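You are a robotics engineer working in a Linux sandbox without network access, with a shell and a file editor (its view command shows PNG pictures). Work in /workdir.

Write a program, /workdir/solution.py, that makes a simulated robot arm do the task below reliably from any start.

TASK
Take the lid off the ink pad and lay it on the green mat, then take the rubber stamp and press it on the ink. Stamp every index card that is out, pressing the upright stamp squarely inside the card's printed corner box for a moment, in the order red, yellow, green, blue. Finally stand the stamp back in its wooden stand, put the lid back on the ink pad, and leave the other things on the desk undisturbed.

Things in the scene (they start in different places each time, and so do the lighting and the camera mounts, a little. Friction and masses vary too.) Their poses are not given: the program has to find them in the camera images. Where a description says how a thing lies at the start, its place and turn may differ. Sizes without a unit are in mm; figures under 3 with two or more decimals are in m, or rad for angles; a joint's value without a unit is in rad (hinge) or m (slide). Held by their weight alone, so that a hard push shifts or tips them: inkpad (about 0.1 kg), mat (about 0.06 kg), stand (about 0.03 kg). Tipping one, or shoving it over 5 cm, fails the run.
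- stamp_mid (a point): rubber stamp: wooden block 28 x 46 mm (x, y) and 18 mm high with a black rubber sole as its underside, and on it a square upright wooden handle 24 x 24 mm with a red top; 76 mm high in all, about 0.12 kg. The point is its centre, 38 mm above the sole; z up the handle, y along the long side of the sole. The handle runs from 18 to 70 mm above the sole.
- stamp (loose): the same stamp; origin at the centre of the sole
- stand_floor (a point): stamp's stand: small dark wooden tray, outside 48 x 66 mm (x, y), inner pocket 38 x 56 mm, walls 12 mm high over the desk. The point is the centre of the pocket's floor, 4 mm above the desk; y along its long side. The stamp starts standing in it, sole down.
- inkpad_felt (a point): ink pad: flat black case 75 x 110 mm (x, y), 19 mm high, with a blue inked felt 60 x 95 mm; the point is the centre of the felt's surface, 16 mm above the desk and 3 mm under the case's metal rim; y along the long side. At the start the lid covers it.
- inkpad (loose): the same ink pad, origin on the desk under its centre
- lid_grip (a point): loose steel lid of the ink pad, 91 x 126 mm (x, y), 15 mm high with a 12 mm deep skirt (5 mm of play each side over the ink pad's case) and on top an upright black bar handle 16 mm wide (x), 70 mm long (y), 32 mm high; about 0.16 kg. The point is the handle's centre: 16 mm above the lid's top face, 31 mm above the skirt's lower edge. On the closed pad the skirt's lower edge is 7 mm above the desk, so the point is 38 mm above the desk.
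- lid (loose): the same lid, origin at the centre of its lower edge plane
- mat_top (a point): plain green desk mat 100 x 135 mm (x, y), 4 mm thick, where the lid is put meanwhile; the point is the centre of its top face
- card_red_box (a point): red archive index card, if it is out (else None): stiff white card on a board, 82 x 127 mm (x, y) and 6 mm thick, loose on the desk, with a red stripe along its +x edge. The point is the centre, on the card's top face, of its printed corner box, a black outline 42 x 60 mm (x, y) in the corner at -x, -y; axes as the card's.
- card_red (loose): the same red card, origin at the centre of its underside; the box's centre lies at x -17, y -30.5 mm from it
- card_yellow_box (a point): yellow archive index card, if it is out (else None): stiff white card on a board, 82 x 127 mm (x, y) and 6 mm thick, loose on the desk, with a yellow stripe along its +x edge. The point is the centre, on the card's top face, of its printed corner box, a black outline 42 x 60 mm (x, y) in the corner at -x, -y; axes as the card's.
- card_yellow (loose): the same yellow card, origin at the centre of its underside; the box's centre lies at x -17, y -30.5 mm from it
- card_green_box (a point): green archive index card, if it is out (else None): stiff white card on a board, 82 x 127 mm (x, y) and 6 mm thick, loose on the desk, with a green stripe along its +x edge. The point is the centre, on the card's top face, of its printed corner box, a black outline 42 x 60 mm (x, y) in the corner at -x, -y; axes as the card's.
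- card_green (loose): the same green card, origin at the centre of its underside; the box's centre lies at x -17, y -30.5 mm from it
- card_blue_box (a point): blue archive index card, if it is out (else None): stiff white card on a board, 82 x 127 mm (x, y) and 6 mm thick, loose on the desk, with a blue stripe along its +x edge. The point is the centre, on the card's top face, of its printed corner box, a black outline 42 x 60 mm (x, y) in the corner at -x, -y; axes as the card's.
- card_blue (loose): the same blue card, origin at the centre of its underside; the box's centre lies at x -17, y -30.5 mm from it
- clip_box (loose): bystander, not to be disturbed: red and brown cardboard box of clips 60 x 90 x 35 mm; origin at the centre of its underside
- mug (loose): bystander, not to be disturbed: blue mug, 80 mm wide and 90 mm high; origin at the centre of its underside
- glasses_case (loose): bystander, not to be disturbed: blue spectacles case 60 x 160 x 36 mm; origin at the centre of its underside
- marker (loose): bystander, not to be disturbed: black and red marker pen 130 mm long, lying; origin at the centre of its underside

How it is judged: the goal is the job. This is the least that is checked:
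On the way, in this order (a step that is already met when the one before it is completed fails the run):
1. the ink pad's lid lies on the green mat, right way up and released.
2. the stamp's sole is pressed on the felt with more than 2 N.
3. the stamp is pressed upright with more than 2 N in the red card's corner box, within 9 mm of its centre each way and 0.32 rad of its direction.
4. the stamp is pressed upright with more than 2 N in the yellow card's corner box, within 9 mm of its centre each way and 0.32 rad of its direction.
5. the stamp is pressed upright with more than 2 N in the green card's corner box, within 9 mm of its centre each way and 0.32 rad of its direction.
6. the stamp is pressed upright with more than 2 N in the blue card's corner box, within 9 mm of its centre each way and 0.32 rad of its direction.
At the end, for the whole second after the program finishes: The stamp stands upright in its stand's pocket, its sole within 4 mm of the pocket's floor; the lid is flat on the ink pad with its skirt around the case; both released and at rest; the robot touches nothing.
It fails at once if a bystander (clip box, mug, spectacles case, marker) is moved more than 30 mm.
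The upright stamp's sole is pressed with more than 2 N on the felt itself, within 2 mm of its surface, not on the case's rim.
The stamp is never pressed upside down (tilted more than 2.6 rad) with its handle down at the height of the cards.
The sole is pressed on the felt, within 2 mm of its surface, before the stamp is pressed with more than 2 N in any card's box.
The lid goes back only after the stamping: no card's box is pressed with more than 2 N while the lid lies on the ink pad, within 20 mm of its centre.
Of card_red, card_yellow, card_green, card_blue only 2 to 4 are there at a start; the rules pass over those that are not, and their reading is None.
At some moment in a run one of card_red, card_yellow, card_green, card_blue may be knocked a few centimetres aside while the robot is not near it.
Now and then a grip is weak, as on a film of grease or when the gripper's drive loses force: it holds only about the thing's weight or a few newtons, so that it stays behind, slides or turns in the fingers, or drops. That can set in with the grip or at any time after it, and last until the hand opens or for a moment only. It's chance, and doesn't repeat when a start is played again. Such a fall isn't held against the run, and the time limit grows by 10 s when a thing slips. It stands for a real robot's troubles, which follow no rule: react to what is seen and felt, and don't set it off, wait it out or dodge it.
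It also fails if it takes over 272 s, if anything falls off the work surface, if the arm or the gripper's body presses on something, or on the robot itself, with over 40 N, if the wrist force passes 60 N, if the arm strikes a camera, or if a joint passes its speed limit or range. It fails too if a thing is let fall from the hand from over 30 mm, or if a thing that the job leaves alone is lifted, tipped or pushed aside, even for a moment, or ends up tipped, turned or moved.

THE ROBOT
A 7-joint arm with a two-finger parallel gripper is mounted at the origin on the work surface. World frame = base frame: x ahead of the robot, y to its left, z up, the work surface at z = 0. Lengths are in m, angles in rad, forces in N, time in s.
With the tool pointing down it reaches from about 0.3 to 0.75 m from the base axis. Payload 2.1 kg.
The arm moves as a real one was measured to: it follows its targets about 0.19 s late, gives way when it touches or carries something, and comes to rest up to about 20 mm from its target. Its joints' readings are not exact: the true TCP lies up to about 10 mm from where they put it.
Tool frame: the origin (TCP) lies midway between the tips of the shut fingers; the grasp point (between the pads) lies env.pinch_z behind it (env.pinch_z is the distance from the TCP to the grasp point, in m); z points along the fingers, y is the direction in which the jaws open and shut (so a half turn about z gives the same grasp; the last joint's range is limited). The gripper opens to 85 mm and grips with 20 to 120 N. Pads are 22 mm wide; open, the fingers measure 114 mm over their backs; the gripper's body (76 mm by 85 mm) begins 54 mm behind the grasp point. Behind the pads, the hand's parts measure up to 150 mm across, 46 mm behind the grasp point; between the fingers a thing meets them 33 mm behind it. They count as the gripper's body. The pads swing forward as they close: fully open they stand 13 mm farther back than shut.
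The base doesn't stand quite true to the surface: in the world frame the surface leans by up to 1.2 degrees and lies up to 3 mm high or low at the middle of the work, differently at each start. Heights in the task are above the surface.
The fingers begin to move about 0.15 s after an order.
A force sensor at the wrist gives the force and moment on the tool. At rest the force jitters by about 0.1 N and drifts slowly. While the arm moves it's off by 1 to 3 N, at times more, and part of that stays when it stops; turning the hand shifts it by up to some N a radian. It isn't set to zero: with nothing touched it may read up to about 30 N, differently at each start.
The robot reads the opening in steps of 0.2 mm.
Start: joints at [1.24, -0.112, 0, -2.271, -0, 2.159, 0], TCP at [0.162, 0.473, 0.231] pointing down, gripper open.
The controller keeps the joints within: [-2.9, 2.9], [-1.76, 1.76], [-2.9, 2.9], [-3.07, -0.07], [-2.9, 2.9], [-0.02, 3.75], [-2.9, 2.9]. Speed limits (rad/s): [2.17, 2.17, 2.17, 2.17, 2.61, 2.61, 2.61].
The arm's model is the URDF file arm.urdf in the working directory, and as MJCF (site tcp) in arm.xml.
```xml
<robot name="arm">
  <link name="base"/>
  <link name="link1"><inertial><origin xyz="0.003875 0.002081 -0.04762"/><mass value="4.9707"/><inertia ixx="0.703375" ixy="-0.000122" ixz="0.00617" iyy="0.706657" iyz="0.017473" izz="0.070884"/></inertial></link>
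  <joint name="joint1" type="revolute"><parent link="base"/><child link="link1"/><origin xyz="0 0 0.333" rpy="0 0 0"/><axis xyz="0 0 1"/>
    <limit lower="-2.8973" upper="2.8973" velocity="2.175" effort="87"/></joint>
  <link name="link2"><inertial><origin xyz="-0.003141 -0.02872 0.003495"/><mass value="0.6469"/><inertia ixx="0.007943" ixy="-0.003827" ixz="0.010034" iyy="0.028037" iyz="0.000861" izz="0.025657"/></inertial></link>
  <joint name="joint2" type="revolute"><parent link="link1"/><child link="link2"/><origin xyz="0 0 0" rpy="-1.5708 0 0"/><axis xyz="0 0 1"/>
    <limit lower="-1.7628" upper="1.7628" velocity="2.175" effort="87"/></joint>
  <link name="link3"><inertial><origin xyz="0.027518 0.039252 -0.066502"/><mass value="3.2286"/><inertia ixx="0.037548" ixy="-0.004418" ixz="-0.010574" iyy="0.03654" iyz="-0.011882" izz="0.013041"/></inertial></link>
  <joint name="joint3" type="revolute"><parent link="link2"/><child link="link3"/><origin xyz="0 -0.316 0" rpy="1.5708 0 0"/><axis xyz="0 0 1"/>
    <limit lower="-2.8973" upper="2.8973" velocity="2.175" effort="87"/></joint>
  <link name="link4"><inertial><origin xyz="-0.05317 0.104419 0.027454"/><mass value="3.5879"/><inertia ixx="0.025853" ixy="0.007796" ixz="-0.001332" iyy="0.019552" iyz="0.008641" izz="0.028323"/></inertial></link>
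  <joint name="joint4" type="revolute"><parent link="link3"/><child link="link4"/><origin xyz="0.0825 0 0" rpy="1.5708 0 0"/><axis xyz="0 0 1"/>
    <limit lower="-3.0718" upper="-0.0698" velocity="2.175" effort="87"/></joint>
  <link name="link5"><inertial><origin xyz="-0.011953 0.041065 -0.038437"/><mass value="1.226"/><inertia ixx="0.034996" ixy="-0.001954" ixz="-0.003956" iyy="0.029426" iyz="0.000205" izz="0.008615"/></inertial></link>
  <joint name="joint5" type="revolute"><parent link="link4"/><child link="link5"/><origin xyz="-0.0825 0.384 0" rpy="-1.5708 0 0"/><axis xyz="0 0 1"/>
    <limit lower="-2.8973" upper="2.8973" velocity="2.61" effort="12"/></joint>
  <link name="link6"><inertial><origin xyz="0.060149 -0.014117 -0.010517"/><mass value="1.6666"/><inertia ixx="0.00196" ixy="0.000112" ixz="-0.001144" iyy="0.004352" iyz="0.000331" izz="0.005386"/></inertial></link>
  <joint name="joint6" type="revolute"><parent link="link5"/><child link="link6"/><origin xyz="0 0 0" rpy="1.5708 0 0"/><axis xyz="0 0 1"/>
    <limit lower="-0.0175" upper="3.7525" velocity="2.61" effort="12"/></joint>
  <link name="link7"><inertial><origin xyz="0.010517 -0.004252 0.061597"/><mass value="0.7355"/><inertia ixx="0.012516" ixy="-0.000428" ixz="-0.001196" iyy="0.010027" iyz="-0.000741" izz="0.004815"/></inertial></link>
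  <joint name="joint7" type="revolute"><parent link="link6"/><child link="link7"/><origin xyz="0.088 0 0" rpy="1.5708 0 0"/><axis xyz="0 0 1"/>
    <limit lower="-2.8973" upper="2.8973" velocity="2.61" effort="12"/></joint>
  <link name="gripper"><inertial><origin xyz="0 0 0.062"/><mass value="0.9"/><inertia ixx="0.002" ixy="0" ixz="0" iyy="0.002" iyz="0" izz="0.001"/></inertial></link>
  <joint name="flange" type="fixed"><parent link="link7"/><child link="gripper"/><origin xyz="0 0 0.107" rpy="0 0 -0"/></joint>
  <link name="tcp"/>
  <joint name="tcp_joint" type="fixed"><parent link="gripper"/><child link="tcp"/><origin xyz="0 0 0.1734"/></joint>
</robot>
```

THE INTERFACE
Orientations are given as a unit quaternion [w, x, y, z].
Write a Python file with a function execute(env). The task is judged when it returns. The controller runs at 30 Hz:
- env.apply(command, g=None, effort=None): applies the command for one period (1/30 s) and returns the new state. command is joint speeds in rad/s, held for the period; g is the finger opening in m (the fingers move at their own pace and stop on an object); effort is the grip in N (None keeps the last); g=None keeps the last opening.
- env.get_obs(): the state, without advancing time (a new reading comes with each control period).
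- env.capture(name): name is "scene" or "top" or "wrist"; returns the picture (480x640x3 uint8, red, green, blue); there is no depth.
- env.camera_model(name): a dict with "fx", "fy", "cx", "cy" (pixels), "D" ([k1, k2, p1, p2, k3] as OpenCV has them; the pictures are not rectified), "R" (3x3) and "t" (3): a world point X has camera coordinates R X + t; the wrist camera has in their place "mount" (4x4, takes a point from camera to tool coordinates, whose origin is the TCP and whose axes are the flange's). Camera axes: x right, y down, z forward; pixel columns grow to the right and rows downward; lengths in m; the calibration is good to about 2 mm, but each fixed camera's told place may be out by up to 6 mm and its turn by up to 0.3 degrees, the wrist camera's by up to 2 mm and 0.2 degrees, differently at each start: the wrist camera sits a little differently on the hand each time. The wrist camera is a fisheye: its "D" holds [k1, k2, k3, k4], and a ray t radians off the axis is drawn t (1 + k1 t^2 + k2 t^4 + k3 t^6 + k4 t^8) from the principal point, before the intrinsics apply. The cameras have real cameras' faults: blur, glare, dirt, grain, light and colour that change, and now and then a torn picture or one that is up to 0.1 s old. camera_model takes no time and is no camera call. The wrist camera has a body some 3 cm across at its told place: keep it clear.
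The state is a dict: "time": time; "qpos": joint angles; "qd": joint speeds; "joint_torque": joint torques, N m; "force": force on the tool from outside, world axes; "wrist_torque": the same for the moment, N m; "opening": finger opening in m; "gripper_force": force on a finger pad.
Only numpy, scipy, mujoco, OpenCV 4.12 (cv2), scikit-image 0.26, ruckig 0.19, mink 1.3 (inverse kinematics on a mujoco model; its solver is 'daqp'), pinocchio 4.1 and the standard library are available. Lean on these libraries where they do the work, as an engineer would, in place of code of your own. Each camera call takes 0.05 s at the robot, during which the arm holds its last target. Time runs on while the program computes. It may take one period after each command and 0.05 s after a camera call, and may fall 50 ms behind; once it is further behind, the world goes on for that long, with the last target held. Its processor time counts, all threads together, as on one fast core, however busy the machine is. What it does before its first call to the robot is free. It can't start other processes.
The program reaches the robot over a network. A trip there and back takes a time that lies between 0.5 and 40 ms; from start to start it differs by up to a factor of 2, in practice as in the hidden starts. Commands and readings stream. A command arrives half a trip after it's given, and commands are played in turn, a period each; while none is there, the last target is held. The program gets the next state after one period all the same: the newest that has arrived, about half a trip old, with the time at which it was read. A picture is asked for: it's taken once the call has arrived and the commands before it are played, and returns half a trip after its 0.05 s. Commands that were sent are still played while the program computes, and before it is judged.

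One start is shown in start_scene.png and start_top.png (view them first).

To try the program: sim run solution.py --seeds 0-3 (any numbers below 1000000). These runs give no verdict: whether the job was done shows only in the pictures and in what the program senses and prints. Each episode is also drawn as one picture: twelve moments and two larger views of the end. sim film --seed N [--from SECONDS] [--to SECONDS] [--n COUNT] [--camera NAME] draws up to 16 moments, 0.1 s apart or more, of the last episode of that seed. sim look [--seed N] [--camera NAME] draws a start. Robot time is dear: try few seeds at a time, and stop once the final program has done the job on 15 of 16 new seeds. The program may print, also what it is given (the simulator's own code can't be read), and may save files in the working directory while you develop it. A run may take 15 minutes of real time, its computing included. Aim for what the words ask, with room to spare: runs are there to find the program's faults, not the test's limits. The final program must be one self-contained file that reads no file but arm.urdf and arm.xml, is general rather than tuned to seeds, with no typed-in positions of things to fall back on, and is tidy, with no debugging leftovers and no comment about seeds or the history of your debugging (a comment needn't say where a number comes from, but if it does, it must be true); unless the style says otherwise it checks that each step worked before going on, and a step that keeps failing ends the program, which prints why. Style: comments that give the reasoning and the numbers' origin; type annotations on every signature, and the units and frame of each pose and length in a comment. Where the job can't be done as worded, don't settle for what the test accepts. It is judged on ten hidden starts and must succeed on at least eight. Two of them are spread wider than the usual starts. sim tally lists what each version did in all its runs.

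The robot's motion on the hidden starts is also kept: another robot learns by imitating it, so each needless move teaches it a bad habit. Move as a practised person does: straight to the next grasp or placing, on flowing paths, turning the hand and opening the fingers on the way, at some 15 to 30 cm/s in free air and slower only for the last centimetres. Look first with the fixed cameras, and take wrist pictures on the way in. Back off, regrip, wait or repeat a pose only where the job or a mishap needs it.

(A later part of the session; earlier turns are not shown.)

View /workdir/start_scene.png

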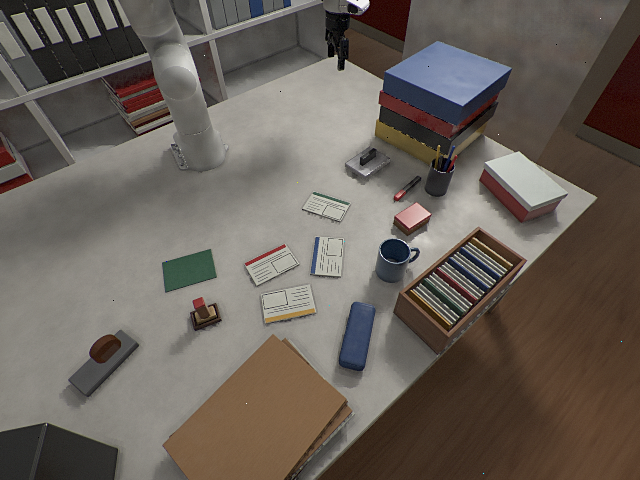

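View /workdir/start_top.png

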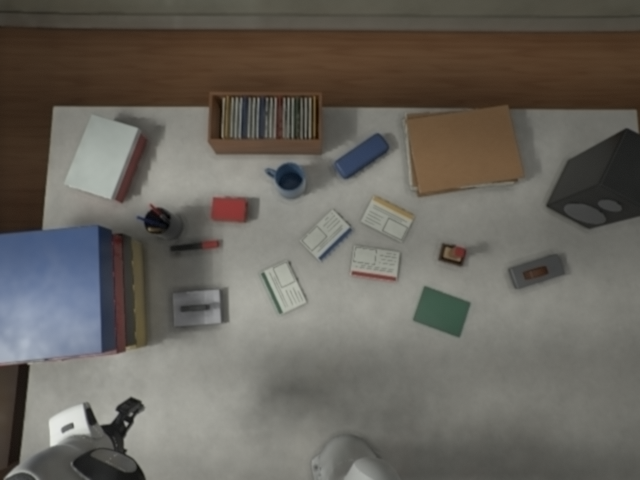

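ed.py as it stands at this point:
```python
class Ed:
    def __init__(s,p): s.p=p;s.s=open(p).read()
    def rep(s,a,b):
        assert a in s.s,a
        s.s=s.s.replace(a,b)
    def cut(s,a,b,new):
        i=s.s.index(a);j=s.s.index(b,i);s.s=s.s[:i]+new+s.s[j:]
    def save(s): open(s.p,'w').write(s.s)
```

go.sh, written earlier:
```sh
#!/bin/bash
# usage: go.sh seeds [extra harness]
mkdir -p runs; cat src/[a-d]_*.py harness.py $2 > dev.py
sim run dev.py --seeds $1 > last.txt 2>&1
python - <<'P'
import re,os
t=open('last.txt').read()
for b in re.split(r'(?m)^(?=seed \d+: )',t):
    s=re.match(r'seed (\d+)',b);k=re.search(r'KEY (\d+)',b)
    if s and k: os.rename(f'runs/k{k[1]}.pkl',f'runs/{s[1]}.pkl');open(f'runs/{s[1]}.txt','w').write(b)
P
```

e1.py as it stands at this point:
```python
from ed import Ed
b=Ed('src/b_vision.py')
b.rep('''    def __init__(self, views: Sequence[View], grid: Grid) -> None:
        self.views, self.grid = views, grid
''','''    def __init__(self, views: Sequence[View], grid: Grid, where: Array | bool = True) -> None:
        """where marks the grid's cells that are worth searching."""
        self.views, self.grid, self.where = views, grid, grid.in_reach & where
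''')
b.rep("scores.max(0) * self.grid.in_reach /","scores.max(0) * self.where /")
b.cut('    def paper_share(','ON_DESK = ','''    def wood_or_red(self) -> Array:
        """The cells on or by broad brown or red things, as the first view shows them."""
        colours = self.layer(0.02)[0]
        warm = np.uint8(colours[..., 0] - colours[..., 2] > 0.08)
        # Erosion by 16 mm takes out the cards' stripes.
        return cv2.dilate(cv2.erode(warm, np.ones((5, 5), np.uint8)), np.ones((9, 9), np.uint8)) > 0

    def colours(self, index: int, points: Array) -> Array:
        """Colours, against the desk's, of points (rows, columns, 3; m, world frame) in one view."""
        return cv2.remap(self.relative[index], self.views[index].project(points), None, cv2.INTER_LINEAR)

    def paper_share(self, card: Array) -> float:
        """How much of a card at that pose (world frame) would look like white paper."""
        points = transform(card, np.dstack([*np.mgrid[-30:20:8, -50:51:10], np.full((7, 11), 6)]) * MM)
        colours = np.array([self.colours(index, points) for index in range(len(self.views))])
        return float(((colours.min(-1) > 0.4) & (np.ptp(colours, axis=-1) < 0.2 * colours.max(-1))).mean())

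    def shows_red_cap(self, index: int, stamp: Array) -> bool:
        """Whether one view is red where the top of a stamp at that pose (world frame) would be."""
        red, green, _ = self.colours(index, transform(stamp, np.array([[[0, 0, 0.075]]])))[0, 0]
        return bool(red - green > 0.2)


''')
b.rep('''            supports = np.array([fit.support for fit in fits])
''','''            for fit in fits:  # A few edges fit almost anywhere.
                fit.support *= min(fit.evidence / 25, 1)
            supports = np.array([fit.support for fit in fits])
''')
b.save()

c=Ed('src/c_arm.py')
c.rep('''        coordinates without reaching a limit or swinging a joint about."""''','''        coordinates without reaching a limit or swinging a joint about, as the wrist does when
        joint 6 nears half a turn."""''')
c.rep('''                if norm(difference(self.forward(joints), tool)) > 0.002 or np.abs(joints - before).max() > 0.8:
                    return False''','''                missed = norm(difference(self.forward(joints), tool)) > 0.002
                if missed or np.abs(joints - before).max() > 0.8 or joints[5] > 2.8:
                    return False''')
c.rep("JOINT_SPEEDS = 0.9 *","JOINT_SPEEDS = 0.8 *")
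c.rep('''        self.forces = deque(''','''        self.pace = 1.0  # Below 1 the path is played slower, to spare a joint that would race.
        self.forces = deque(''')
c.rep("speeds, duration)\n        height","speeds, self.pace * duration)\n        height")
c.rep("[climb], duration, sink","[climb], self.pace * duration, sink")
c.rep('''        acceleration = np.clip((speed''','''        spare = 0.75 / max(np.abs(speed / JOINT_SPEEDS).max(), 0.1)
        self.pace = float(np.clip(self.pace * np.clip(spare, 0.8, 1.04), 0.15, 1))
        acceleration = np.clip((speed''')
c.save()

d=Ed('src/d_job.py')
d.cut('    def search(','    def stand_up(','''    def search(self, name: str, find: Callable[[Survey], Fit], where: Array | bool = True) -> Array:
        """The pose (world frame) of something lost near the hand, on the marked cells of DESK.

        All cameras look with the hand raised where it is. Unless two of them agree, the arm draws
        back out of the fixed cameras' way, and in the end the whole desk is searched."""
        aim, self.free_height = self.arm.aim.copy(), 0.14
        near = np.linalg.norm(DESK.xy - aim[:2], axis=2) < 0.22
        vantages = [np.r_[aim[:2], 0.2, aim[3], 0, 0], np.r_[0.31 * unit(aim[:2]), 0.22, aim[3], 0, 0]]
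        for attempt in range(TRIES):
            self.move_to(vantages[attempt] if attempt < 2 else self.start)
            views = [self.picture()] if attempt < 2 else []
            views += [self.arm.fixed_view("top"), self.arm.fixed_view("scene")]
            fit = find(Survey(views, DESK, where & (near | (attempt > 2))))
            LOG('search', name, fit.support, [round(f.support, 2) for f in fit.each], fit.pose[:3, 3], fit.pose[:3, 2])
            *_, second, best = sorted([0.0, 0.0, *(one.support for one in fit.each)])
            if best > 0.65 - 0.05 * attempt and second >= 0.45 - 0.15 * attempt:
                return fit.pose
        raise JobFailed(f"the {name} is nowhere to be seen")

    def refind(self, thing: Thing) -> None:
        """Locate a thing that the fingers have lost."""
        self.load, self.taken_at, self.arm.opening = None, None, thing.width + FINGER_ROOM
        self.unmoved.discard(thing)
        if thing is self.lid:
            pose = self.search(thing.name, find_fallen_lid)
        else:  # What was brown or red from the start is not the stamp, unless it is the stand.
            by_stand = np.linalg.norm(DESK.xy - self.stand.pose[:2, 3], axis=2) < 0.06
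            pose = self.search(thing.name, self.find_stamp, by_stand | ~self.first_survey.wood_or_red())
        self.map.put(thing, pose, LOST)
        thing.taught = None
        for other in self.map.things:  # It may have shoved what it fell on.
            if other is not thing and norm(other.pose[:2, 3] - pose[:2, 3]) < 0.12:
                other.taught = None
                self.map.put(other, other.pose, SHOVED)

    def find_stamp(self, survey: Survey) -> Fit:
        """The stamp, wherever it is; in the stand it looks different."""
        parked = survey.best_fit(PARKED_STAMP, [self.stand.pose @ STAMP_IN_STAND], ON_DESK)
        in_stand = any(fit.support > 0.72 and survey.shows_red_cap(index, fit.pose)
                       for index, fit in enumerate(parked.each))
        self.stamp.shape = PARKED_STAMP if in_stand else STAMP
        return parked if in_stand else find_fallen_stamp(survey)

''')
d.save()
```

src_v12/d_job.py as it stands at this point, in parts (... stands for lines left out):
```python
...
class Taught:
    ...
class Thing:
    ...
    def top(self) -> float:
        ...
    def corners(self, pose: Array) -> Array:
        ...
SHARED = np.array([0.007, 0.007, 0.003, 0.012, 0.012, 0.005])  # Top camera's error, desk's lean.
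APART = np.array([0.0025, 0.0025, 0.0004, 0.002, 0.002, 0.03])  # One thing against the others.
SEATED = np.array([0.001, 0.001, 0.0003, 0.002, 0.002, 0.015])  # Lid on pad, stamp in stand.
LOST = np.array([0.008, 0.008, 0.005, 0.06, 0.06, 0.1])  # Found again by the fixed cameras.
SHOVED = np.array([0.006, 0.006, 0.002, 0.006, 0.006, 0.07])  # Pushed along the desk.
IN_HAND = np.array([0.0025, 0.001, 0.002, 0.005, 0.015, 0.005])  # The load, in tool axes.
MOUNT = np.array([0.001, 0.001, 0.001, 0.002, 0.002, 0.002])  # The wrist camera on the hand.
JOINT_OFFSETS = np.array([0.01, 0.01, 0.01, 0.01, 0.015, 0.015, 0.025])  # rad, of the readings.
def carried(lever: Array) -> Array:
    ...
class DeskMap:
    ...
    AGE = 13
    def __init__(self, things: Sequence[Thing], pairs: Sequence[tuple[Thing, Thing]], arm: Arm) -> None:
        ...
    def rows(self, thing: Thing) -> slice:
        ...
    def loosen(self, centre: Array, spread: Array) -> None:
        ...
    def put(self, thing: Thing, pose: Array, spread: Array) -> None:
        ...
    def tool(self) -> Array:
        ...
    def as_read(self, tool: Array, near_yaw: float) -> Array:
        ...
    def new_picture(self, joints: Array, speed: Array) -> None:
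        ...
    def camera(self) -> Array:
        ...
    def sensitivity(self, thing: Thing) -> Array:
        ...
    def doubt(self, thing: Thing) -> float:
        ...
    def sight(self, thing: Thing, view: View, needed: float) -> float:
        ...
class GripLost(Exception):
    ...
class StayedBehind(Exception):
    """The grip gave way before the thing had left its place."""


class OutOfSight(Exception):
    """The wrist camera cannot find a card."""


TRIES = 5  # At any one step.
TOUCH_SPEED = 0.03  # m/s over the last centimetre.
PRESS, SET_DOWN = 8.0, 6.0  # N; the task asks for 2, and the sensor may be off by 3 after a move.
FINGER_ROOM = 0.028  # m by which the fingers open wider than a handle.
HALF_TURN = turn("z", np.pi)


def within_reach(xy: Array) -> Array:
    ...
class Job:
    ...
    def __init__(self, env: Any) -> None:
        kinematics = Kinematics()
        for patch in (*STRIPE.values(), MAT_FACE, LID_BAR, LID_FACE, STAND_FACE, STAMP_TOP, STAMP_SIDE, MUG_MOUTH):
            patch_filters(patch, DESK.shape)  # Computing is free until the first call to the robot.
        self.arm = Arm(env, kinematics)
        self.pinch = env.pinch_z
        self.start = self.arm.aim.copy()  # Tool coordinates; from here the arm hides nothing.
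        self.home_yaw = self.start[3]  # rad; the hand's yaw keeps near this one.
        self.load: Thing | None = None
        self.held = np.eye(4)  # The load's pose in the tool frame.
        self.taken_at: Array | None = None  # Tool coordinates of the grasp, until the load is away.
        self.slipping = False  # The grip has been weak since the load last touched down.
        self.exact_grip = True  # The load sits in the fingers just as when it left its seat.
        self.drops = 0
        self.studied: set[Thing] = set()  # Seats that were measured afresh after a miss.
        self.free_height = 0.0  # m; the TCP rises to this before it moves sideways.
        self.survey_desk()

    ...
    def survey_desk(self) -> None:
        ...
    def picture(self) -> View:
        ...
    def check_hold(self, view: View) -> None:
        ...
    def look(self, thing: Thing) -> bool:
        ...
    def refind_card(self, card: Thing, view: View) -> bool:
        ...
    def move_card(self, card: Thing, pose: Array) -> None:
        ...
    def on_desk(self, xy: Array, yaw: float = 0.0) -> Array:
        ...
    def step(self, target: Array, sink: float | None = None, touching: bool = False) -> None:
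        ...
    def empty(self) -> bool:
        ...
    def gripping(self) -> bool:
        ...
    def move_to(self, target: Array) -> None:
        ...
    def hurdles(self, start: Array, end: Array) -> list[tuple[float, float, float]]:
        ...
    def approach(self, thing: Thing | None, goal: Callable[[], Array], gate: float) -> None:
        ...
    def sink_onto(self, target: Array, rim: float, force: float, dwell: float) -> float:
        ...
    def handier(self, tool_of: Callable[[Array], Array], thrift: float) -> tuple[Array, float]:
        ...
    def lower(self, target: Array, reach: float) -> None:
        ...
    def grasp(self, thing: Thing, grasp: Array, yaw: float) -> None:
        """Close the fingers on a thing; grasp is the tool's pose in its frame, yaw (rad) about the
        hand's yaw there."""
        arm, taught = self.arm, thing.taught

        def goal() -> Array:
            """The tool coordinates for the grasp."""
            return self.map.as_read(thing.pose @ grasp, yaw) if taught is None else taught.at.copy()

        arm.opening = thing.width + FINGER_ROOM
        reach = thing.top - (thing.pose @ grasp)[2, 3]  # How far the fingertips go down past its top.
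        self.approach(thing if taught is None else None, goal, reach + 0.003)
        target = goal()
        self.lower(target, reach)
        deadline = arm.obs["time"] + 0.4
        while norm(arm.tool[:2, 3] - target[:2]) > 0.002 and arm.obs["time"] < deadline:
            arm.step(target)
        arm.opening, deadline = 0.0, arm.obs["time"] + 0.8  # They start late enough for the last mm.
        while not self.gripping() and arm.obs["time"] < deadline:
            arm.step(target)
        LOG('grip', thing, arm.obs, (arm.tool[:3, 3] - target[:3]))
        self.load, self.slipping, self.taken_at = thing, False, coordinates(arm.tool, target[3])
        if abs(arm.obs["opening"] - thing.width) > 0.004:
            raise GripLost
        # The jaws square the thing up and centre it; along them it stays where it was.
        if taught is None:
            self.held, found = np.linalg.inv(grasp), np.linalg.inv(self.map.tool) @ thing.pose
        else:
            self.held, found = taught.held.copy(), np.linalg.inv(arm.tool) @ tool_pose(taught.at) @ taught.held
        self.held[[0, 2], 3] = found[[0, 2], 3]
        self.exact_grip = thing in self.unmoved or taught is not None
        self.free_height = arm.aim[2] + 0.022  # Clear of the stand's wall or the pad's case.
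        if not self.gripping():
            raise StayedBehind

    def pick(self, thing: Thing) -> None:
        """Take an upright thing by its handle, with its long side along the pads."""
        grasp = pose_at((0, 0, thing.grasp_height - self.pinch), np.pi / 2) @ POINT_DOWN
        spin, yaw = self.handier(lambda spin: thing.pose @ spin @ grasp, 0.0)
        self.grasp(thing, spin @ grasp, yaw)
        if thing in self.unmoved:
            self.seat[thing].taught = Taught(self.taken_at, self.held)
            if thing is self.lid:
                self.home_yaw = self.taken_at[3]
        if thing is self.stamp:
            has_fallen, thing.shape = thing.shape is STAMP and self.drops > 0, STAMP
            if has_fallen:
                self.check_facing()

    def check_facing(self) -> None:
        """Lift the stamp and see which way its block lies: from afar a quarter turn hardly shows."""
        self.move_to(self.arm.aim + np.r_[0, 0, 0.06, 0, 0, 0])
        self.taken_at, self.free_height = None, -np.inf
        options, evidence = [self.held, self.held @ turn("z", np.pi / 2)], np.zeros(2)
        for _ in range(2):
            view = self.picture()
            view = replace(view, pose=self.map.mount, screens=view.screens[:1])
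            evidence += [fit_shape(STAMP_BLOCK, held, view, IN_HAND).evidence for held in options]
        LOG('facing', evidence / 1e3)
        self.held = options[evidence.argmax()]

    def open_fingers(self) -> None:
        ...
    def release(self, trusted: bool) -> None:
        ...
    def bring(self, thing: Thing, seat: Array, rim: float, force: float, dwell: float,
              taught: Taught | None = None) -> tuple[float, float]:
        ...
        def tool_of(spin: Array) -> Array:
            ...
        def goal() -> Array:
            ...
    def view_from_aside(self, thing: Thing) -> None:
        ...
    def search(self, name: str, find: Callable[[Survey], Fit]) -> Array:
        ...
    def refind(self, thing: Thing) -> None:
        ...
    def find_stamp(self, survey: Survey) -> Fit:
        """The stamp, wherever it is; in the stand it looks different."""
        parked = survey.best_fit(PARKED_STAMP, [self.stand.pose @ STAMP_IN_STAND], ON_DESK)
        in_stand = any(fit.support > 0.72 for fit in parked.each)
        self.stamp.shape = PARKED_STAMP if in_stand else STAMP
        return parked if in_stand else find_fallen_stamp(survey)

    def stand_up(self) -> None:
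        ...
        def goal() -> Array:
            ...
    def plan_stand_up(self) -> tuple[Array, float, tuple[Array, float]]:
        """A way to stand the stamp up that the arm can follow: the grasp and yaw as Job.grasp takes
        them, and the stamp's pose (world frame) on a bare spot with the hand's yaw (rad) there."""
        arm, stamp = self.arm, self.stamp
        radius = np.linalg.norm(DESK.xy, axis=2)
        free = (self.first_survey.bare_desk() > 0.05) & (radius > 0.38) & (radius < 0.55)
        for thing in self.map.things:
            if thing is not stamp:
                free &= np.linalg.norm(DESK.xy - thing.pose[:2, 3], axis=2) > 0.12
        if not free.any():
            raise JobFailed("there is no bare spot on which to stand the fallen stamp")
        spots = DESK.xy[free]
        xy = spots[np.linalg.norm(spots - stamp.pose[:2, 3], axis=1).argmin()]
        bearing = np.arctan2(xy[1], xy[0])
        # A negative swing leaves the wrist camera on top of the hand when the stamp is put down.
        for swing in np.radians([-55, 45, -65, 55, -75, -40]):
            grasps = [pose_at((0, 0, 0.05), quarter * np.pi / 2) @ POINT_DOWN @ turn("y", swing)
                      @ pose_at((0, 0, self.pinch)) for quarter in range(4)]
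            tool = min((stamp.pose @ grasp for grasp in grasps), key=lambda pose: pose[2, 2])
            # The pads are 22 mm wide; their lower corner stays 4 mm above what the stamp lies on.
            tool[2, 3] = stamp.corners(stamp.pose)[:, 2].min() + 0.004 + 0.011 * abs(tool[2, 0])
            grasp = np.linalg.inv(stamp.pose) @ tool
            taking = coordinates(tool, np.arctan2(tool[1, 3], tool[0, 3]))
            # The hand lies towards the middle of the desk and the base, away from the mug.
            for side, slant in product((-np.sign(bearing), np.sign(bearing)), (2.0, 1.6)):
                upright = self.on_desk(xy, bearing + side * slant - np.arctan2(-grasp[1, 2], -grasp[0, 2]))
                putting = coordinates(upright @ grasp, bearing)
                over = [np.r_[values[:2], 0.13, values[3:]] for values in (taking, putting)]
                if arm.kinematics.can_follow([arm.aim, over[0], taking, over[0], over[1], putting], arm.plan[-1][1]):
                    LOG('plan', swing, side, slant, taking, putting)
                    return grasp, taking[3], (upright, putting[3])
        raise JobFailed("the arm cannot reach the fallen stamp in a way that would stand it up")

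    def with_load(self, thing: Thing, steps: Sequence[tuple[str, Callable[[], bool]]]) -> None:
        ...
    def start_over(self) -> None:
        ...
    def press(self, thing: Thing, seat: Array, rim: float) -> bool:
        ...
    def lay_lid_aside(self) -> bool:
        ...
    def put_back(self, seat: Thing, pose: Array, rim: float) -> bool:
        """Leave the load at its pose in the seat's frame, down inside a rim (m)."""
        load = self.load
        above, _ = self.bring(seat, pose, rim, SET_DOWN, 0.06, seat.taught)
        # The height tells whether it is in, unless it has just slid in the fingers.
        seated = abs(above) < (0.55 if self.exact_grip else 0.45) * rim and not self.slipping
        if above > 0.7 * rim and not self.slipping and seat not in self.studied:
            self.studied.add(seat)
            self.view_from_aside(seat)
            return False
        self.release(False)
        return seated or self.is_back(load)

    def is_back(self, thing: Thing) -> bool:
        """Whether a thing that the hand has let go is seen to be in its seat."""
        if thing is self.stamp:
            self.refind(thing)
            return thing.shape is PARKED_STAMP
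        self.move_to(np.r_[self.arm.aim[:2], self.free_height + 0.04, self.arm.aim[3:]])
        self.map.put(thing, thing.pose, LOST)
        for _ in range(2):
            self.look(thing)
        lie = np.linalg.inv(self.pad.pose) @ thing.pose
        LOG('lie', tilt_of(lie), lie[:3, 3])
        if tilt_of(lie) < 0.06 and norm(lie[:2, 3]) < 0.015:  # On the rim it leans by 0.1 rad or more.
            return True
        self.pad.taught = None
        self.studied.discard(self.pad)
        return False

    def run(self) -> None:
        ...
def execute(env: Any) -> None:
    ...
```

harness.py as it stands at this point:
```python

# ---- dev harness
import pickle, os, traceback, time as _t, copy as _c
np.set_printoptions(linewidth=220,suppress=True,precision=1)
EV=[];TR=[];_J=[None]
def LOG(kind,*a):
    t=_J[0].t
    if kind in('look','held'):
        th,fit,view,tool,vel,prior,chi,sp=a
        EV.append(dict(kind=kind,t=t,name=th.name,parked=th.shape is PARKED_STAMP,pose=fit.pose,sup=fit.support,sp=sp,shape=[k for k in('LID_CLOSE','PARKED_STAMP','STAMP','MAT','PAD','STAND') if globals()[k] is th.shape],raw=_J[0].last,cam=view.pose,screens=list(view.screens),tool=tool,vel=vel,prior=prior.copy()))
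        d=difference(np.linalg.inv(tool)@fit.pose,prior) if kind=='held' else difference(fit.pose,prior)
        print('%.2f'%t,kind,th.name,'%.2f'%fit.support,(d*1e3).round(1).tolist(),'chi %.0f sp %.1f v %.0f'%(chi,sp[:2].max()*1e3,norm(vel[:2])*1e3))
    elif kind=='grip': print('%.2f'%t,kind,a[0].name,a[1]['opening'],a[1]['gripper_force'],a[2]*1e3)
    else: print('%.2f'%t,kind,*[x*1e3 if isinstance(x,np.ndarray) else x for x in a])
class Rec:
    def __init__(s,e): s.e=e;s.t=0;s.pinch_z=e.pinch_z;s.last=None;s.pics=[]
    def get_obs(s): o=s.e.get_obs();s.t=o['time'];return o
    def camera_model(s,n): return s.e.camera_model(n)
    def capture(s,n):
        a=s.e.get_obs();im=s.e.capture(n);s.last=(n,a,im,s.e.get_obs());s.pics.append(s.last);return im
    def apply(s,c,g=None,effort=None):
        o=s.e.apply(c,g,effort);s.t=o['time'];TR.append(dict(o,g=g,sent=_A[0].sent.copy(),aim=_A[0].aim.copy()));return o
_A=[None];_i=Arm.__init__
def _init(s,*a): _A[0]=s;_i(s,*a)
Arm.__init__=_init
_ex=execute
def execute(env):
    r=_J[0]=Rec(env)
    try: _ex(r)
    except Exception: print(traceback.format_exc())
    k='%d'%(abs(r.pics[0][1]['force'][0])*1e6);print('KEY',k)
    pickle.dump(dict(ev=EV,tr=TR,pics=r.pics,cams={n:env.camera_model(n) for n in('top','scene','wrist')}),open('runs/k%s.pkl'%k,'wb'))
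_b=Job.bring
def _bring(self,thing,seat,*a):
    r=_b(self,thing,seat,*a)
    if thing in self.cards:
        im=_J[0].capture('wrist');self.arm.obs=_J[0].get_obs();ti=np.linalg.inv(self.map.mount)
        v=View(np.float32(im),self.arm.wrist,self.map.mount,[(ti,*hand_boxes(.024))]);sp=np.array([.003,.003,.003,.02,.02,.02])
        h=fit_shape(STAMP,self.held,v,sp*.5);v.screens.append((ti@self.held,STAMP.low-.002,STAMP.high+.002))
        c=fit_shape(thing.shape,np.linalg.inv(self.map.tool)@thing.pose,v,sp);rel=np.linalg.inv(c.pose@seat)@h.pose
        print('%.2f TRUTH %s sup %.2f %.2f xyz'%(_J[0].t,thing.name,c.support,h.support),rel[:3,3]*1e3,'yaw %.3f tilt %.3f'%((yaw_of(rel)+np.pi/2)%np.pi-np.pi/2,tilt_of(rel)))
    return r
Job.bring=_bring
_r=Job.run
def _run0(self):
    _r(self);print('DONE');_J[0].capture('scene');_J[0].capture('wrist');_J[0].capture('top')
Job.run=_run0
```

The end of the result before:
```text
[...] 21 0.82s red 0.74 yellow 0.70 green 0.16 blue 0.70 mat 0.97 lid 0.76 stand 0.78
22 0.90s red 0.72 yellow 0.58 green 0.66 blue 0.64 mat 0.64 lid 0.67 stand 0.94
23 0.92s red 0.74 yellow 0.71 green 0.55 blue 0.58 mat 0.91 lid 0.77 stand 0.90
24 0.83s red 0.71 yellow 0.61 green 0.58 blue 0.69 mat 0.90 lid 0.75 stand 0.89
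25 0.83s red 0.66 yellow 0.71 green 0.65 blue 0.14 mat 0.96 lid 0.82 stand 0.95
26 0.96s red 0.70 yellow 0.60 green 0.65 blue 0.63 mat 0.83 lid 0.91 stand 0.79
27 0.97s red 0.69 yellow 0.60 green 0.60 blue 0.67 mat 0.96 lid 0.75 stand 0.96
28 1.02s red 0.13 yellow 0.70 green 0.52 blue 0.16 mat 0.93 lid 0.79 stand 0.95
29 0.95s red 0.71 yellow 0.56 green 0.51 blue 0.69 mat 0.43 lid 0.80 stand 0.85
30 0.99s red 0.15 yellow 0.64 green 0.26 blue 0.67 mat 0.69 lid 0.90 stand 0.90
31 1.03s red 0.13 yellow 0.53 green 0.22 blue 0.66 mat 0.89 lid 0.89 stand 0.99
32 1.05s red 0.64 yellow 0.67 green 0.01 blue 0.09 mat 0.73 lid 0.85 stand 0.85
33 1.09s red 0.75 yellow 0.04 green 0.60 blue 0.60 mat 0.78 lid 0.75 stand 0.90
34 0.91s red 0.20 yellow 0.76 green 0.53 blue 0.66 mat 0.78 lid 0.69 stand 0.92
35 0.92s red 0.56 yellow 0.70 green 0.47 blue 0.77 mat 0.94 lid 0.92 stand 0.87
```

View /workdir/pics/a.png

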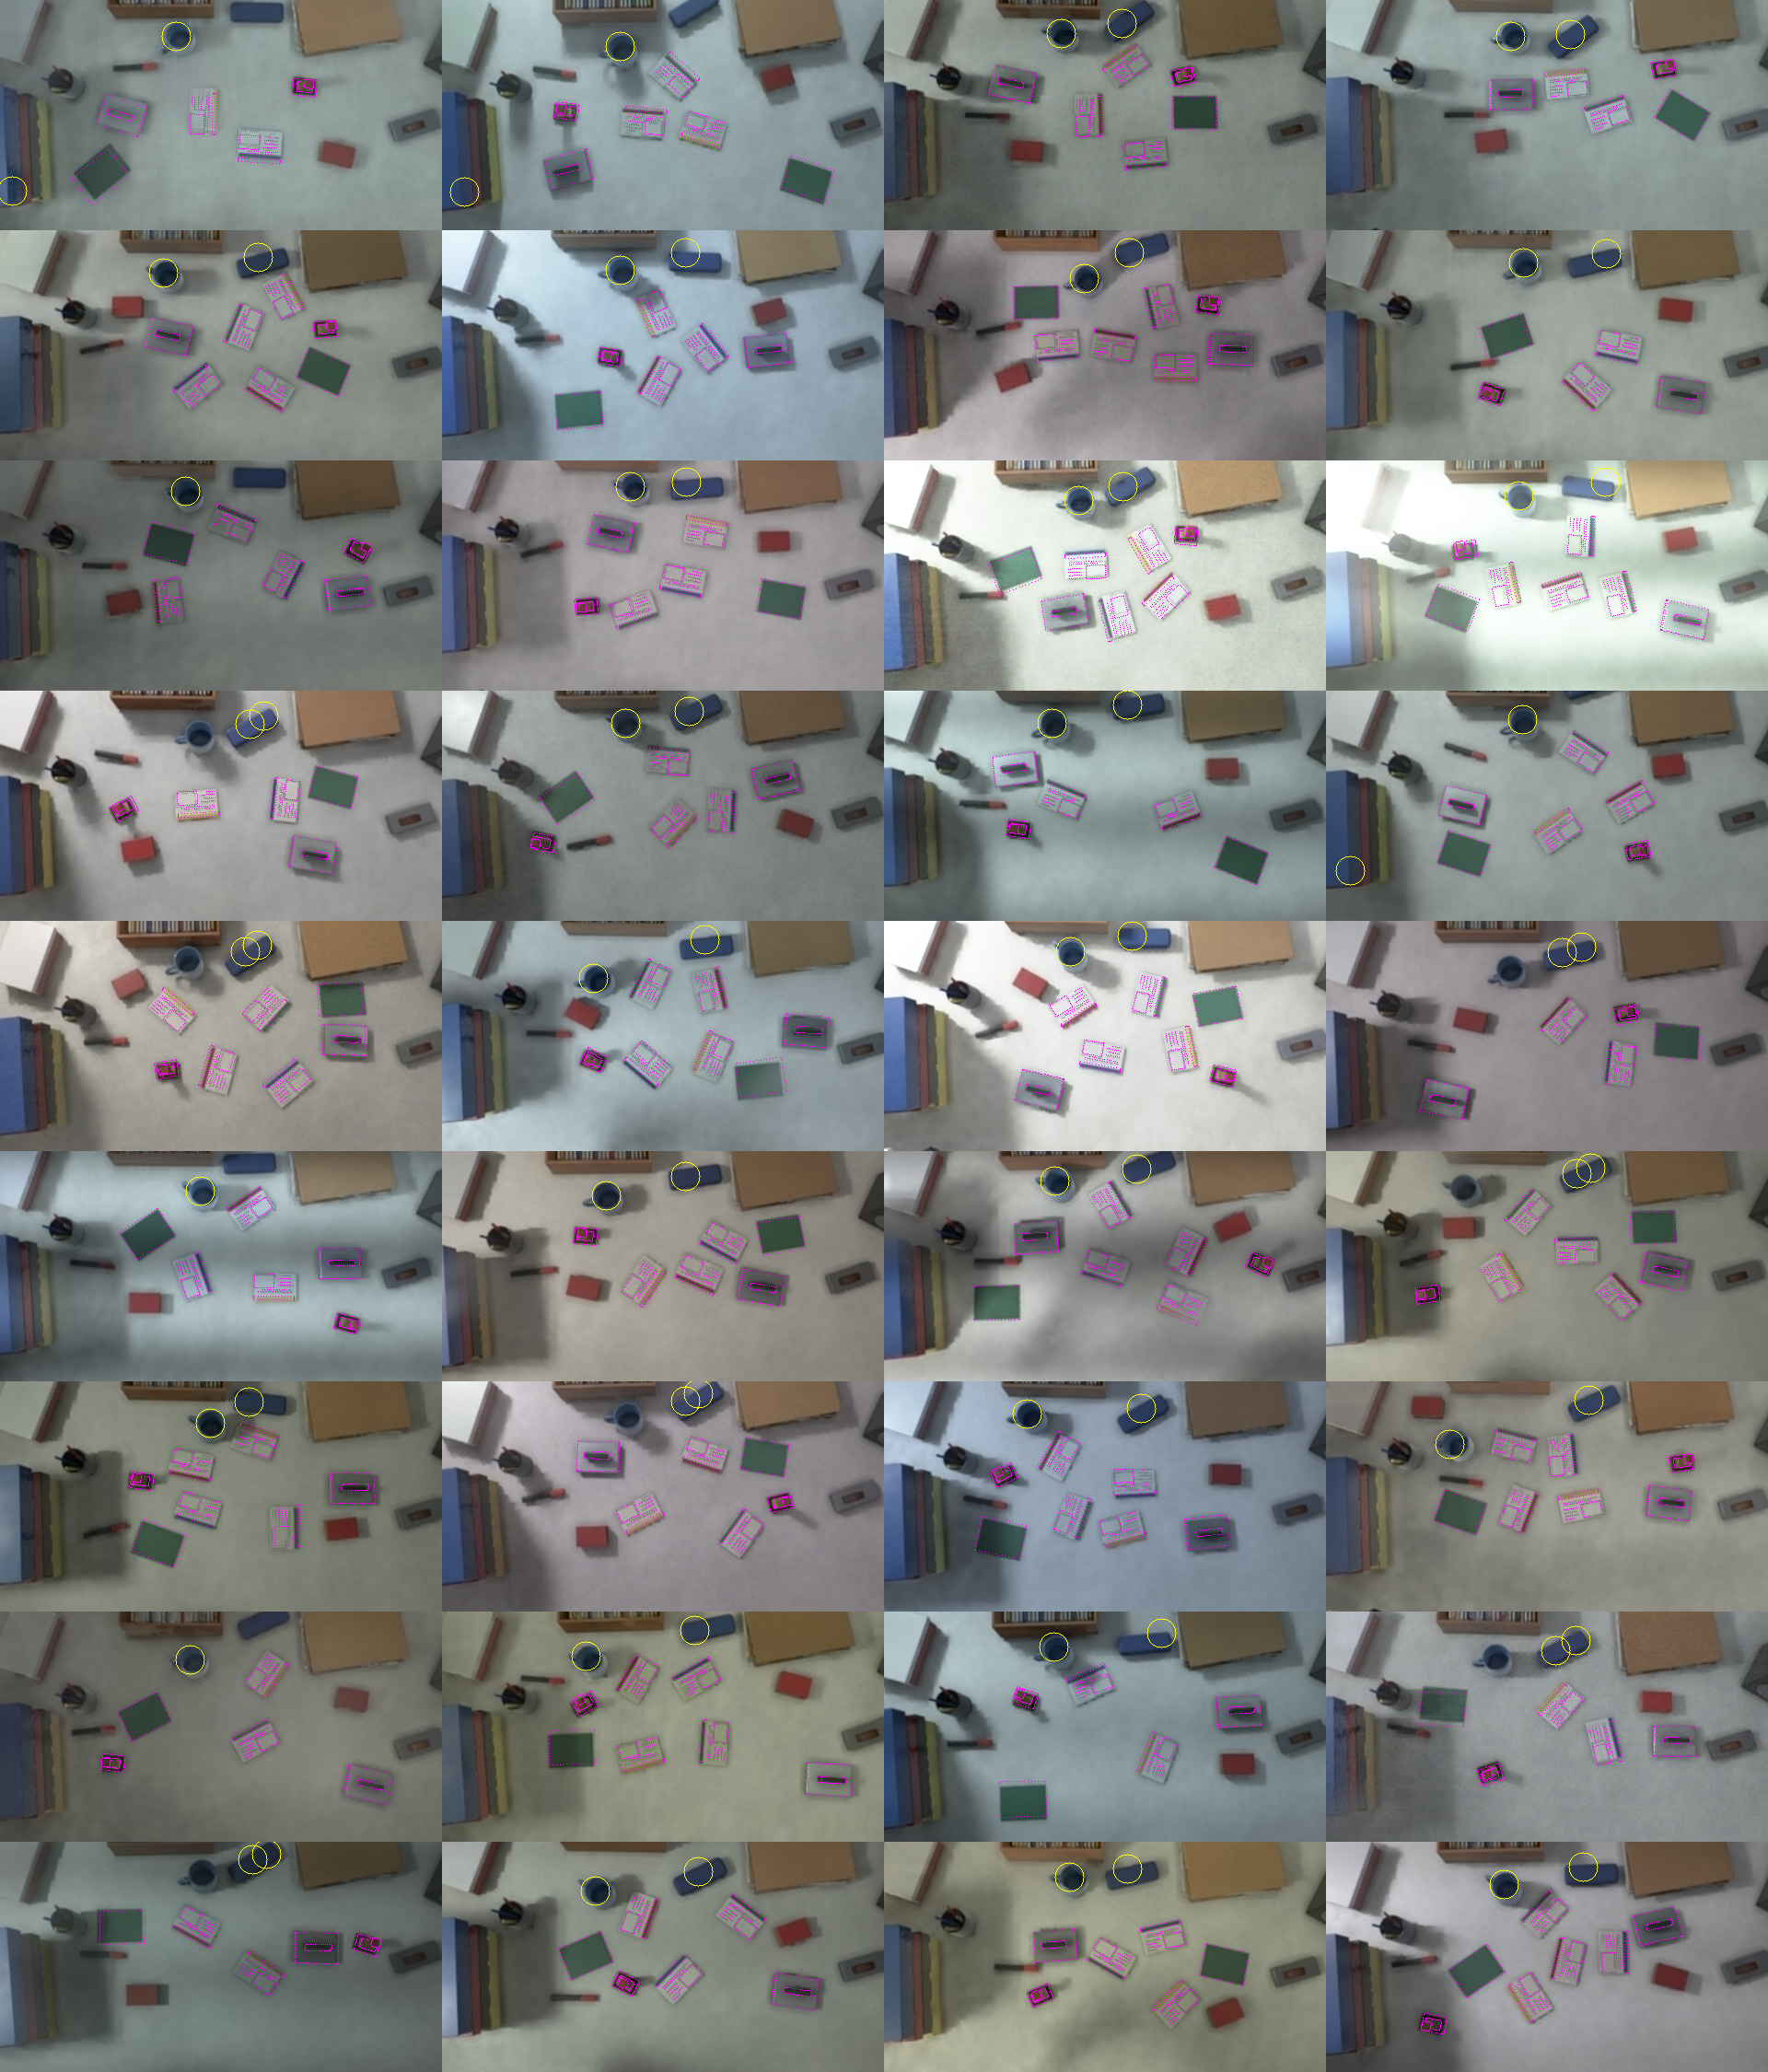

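```bash
cd /workdir && export OMP_NUM_THREADS=1 && cat tv.py | head -30; cat > t4.py <<'E'
exec(open('an.py').read())
LOG=lambda *a: P.append(a)
import types
K=Kinematics();rng=np.random.default_rng(0);P=[];n=0;bad=[]
for i in range(60):
    j=Job.__new__(Job);r=rng.uniform(.36,.68);b=rng.uniform(-.7,.7);yaw=rng.uniform(-np.pi,np.pi);spin,hb=[(np.pi/2,.014),(0,.023)][i%2];dr=(hb-.012)/.058
    pose=pose_at((r*np.cos(b),r*np.sin(b),.014+.038*dr),yaw)@turn('x',np.pi/2+dr)@pose_at((0,0,-.038),spin)
    j.stamp=Thing('s',STAMP,pose);j.mat=Thing('m',MAT,np.eye(4));j.pinch=.0185;j.map=types.SimpleNamespace(things=[])
    aim=np.r_[pose[:2,3],.2,rng.uniform(.5,2.3),0,0];q=K.inverse(tool_pose(aim),READY+np.r_[b,0,0,0,0,0,b-aim[3]],40)
    j.arm=types.SimpleNamespace(kinematics=K,aim=aim,plan=[(0,q,0)])
    sp=np.array([rng.uniform(.38,.45),0])@np.array([[np.cos(b),np.sin(b)],[0,0]])+rng.normal(size=2)*.02
    j.first_survey=types.SimpleNamespace(bare_desk=lambda:1.0*(np.linalg.norm(DESK.xy-sp,axis=2)<.06))
    t=time.process_time()
    try: j.plan_stand_up();print(i,'%.2f'%r,'%.1f'%((np.arctan2(pose[1,2],pose[0,2])-b+np.pi)%(2*np.pi)-np.pi),np.round(P[-1][1:4],2),'%.2f'%(time.process_time()-t))
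    except JobFailed as e: print(i,'%.2f'%r,'%.1f'%((np.arctan2(pose[1,2],pose[0,2])-b+np.pi)%(2*np.pi)-np.pi),'FAIL')
E
python t4.py | sort -k3 -n
```

```text
import sys,pickle,time,glob
exec(open('src/a_head.py').read()+open('src/b_vision.py').read())
np.set_printoptions(linewidth=200,suppress=True,precision=3)
def fv(d,n,i=0):
    m=d[n+'_m'];T=np.eye(4);T[:3,:3]=m['R'];T[:3,3]=m['t'];return View(np.float32(d[n][i]),m,np.linalg.inv(T))
def draw(im,view,shape,pose,col=(255,0,255),s=1):
    e=outline(shape,pose,view)
    for p in view.project(transform(pose,e.points)): cv2.circle(im,tuple(int(round((v+.5)*s-.5)) for v in p),1 if s>2 else 0,col,-1)
if __name__=='__main__':
  out=[]
  for s in range(int(sys.argv[1]),int(sys.argv[2])):
    d=pickle.load(open(f'd0/{s}.pkl','rb'));t=time.process_time()
    S=Survey([fv(d,'top'),fv(d,'scene')],DESK)
    F={c:(CARDS[c],find_card(S,c)) for c in COLOURS};F['mat']=(MAT,find_mat(S));F['lid']=(LID,find_lid(S));F['stand']=(PARKED_STAMP,find_parked_stamp(S))
    print(s,'%.2fs'%(time.process_time()-t),' '.join('%s %.2f'%(k,f.support) for k,(_,f) in F.items()))
    im=d['top'][0].copy()
    for k,(sh,f) in F.items():
        if f.support>.3: draw(im,S.views[0],sh,f.pose)
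    for m in S.candidates({MUG_MOUTH:.075},2): cv2.circle(im,tuple(S.views[0].project(m[:3,3]+UP*.09).astype(int).tolist()),16,(255,255,0),1)
    out.append(im[130:380,80:560])
  while len(out)%4: out.append(out[0]*0)
  cv2.imwrite('pics/a.png',np.vstack([np.hstack(out[i:i+4]) for i in range(0,len(out),4)])[...,::-1])
51 0.55 -3.1 FAIL
46 0.42 -2.7 [0.79 1.   2.  ] 0.16
59 0.64 -2.7 [-0.96  1.    2.  ] 0.13
24 0.64 -2.6 [-0.96  1.    2.  ] 0.13
10 0.56 -2.5 [-0.96  1.    2.  ] 0.13
11 0.68 -2.5 [-0.96  1.    2.  ] 0.13
39 0.67 -2.5 [-0.96  1.    2.  ] 0.13
14 0.64 -2.1 [-0.96  1.    2.  ] 0.13
6 0.55 -2.0 [-0.96  1.    2.  ] 0.06
53 0.59 -1.9 [-0.96  1.    2.  ] 0.06
17 0.38 -1.8 [-0.96  1.    2.  ] 0.06
19 0.54 -1.8 [-0.96  1.    2.  ] 0.06
45 0.64 -1.8 [-0.96  1.    2.  ] 0.13
56 0.60 -1.5 [-0.96  1.    2.  ] 0.06
52 0.67 -1.3 [-0.96  1.    2.  ] 0.06
27 0.55 -1.0 [-0.96  1.    2.  ] 0.06
29 0.42 -1.0 [-0.96  1.    2.  ] 0.14
42 0.40 -1.0 [-0.96  1.    2.  ] 0.14
3 0.40 -0.9 [-0.96  1.    2.  ] 0.14
44 0.60 -0.9 [-0.96  1.    2.  ] 0.06
12 0.49 -0.6 [-0.96  1.    2.  ] 0.13
4 0.58 -0.6 [-0.96 -1.    1.6 ] 0.10
26 0.41 -0.5 [-0.96  1.    2.  ] 0.14
33 0.61 -0.5 [-1.13  1.    2.  ] 0.14
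48 0.36 -0.5 [-0.96  1.    2.  ] 0.13
55 0.58 -0.4 [-0.96 -1.    1.6 ] 0.09
34 0.42 -0.3 [-0.96  1.    2.  ] 0.14
9 0.55 -0.2 [-0.96  1.    2.  ] 0.06
32 0.52 -0.0 [-0.96  1.    2.  ] 0.06
50 0.40 0.0 [0.79 1.   2.  ] 0.08
43 0.59 0.4 [ 0.96 -1.    2.  ] 0.15
20 0.54 0.5 [-0.96 -1.    2.  ] 0.06
21 0.62 0.6 [-1.13  1.    1.6 ] 0.18
16 0.59 0.7 [0.79 1.   2.  ] 0.08
38 0.49 0.7 [0.79 1.   2.  ] 0.08
40 0.65 0.7 [-1.13  1.    2.  ] 0.13
22 0.45 0.9 [-0.96 -1.    2.  ] 0.06
36 0.52 0.9 [-0.96 -1.    2.  ] 0.13
5 0.46 0.9 [0.79 1.   2.  ] 0.09
1 0.59 1.1 [ 0.79 -1.    2.  ] 0.08
25 0.62 1.1 [ 0.79 -1.    2.  ] 0.08
28 0.36 1.1 [ 0.79 -1.    2.  ] 0.09
35 0.65 1.1 [0.79 1.   1.6 ] 0.13
54 0.66 1.1 [0.79 1.   2.  ] 0.09
58 0.67 1.1 [-0.96 -1.    2.  ] 0.06
15 0.53 1.2 [-0.96 -1.    2.  ] 0.13
2 0.59 1.2 [ 0.79 -1.    2.  ] 0.18
47 0.37 1.3 [ 0.79 -1.    2.  ] 0.17
13 0.67 1.4 [ 0.79 -1.    2.  ] 0.17
23 0.50 1.4 [-1.31 -0.    2.  ] 0.44
49 0.54 1.7 [ 0.79 -1.    2.  ] 0.17
30 0.38 1.8 [ 0.79 -1.    2.  ] 0.09
31 0.61 1.8 [-0.96 -1.    2.  ] 0.06
57 0.36 1.8 [ 0.79 -1.    2.  ] 0.16
0 0.56 2.2 [ 0.79 -1.    2.  ] 0.17
41 0.39 2.2 [ 0.79 -1.    2.  ] 0.17
37 0.46 2.6 [ 0.79 -1.    2.  ] 0.08
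8 0.50 2.6 [ 0.79 -1.    2.  ] 0.09
18 0.64 2.7 FAIL
7 0.63 2.7 [ 0.79 -1.    2.  ] 0.09
```

```bash
cd /workdir && export OMP_NUM_THREADS=1 && cat > e2.py <<'E'
from ed import Ed
d=Ed('src/d_job.py')
d.rep("product((-np.sign(bearing), np.sign(bearing)), (2.0, 1.6))","product(np.copysign(1, [-bearing, bearing]), (2.0, 1.6))")
d.rep('''        if thing is self.stamp:
            has_fallen, thing.shape = thing.shape is STAMP and self.drops > 0, STAMP
            if has_fallen:
                self.check_facing()
''','''        if thing is self.stamp:
            thing.shape = STAMP
            if self.facing_unsure:
                self.check_facing()
''')
d.rep("        self.held = options[evidence.argmax()]\n","        self.held, self.facing_unsure = options[evidence.argmax()], False\n")
d.rep("        self.drops = 0\n","        self.facing_unsure = False  # The stamp has fallen, and may be a quarter turn out.\n        self.drops = 0\n")
d.rep("        self.stamp.shape = PARKED_STAMP if in_stand else STAMP\n","        self.stamp.shape, self.facing_unsure = PARKED_STAMP if in_stand else STAMP, not in_stand\n")
d.rep("TRIES = 5  # At any one step.","TRIES = 6  # At any one step.")
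d.rep("if abs(arm.obs[\"opening\"] - thing.width) > 0.004:","if not -0.004 < arm.obs[\"opening\"] - thing.width < 0.007:  # Not its handle, or far askew.")
d.cut("        if above > 0.7 * rim and not self.slipping and seat not in self.studied:","    def is_back(",'''        if above > 0.7 * rim and not self.slipping:  # It is on the rim.
            if seat not in self.studied:
                self.studied.add(seat)
                self.view_from_aside(seat)
                return False
            seated = self.feel_for_seat(above, rim)
        self.release(False)
        return seated or self.is_back(load)

    def feel_for_seat(self, above: float, rim: float) -> bool:
        """With the load that far (m) above its seat, on a rim (m), try to either side along the
        pads, where pictures are least sure. If it drops in at neither, it ends where it began."""
        stuck = self.arm.target.copy()
        along = np.r_[self.arm.tool[:2, 0], 0, 0, 0, 0]
        for shift in (0.006, -0.006, 0.0):  # The play is 5 mm each way.
            self.free_height = stuck[2] + 0.003
            self.move_to(stuck + shift * along + np.r_[0, 0, 0.008, 0, 0, 0])
            if self.sink_onto(stuck + shift * along - np.r_[0, 0, above, 0, 0, 0], above, SET_DOWN, 0.06) < above - 0.6 * rim:
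                return True
        return False

''')
d.rep("        if blocked","        if blocked") if False else None
d.save()
E
python e2.py; cat > t5.py <<'E'
exec(open('tv.py').read().split("if __name__")[0])
for s in (12,16,19,23,25,31,32,2,6):
    d=pickle.load(open(f'd0/{s}.pkl','rb'));S=Survey([fv(d,'top'),fv(d,'scene')],DESK)
    print(s,[m[:2,3].round(2).tolist() for m in S.candidates({MUG_MOUTH:.075},6,.3)])
E
python t5.py; sed -i 's/^    pickle.dump(dict(ev=EV,tr=TR,pics=r.pics,/    r.pics=r.pics[:2]+r.pics[2:][-60:];EV[:]=[e for e in EV if any(e["raw"] is p for p in r.pics)]\n&/' harness.py; ./go.sh 100-103
```

```text
12 [[0.78, -0.07], [0.76, -0.03], [0.74, 0.01], [0.73, 0.12], [0.79, -0.11], [0.32, 0.62]]
16 [[0.78, -0.01], [0.8, -0.04], [0.76, 0.16], [0.76, 0.03], [0.32, 0.61], [0.79, -0.08]]
19 [[0.78, 0.01], [0.79, -0.05], [0.72, 0.16], [0.79, -0.09], [0.76, 0.04], [0.7, 0.2]]
23 [[0.78, -0.03], [0.8, -0.07], [0.73, 0.31], [0.76, 0.01], [0.79, -0.11], [0.75, 0.28]]
25 [[0.8, -0.05], [0.78, -0.02], [0.74, 0.16], [0.79, -0.09], [0.32, 0.62], [0.74, 0.0]]
31 [[0.76, 0.02], [0.8, -0.04], [0.73, 0.2], [0.71, 0.24], [0.74, 0.06], [0.76, -0.02]]
32 [[0.78, -0.03], [0.8, -0.07], [0.76, 0.0], [0.74, 0.11], [0.78, 0.09]]
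2 [[0.8, 0.0], [0.76, 0.18], [0.78, 0.04], [0.77, 0.22], [0.78, 0.14], [0.8, -0.04]]
6 [[0.72, 0.11], [0.8, -0.02], [0.74, 0.07], [0.32, 0.62], [0.7, 0.14], [0.6, 0.52]]
```

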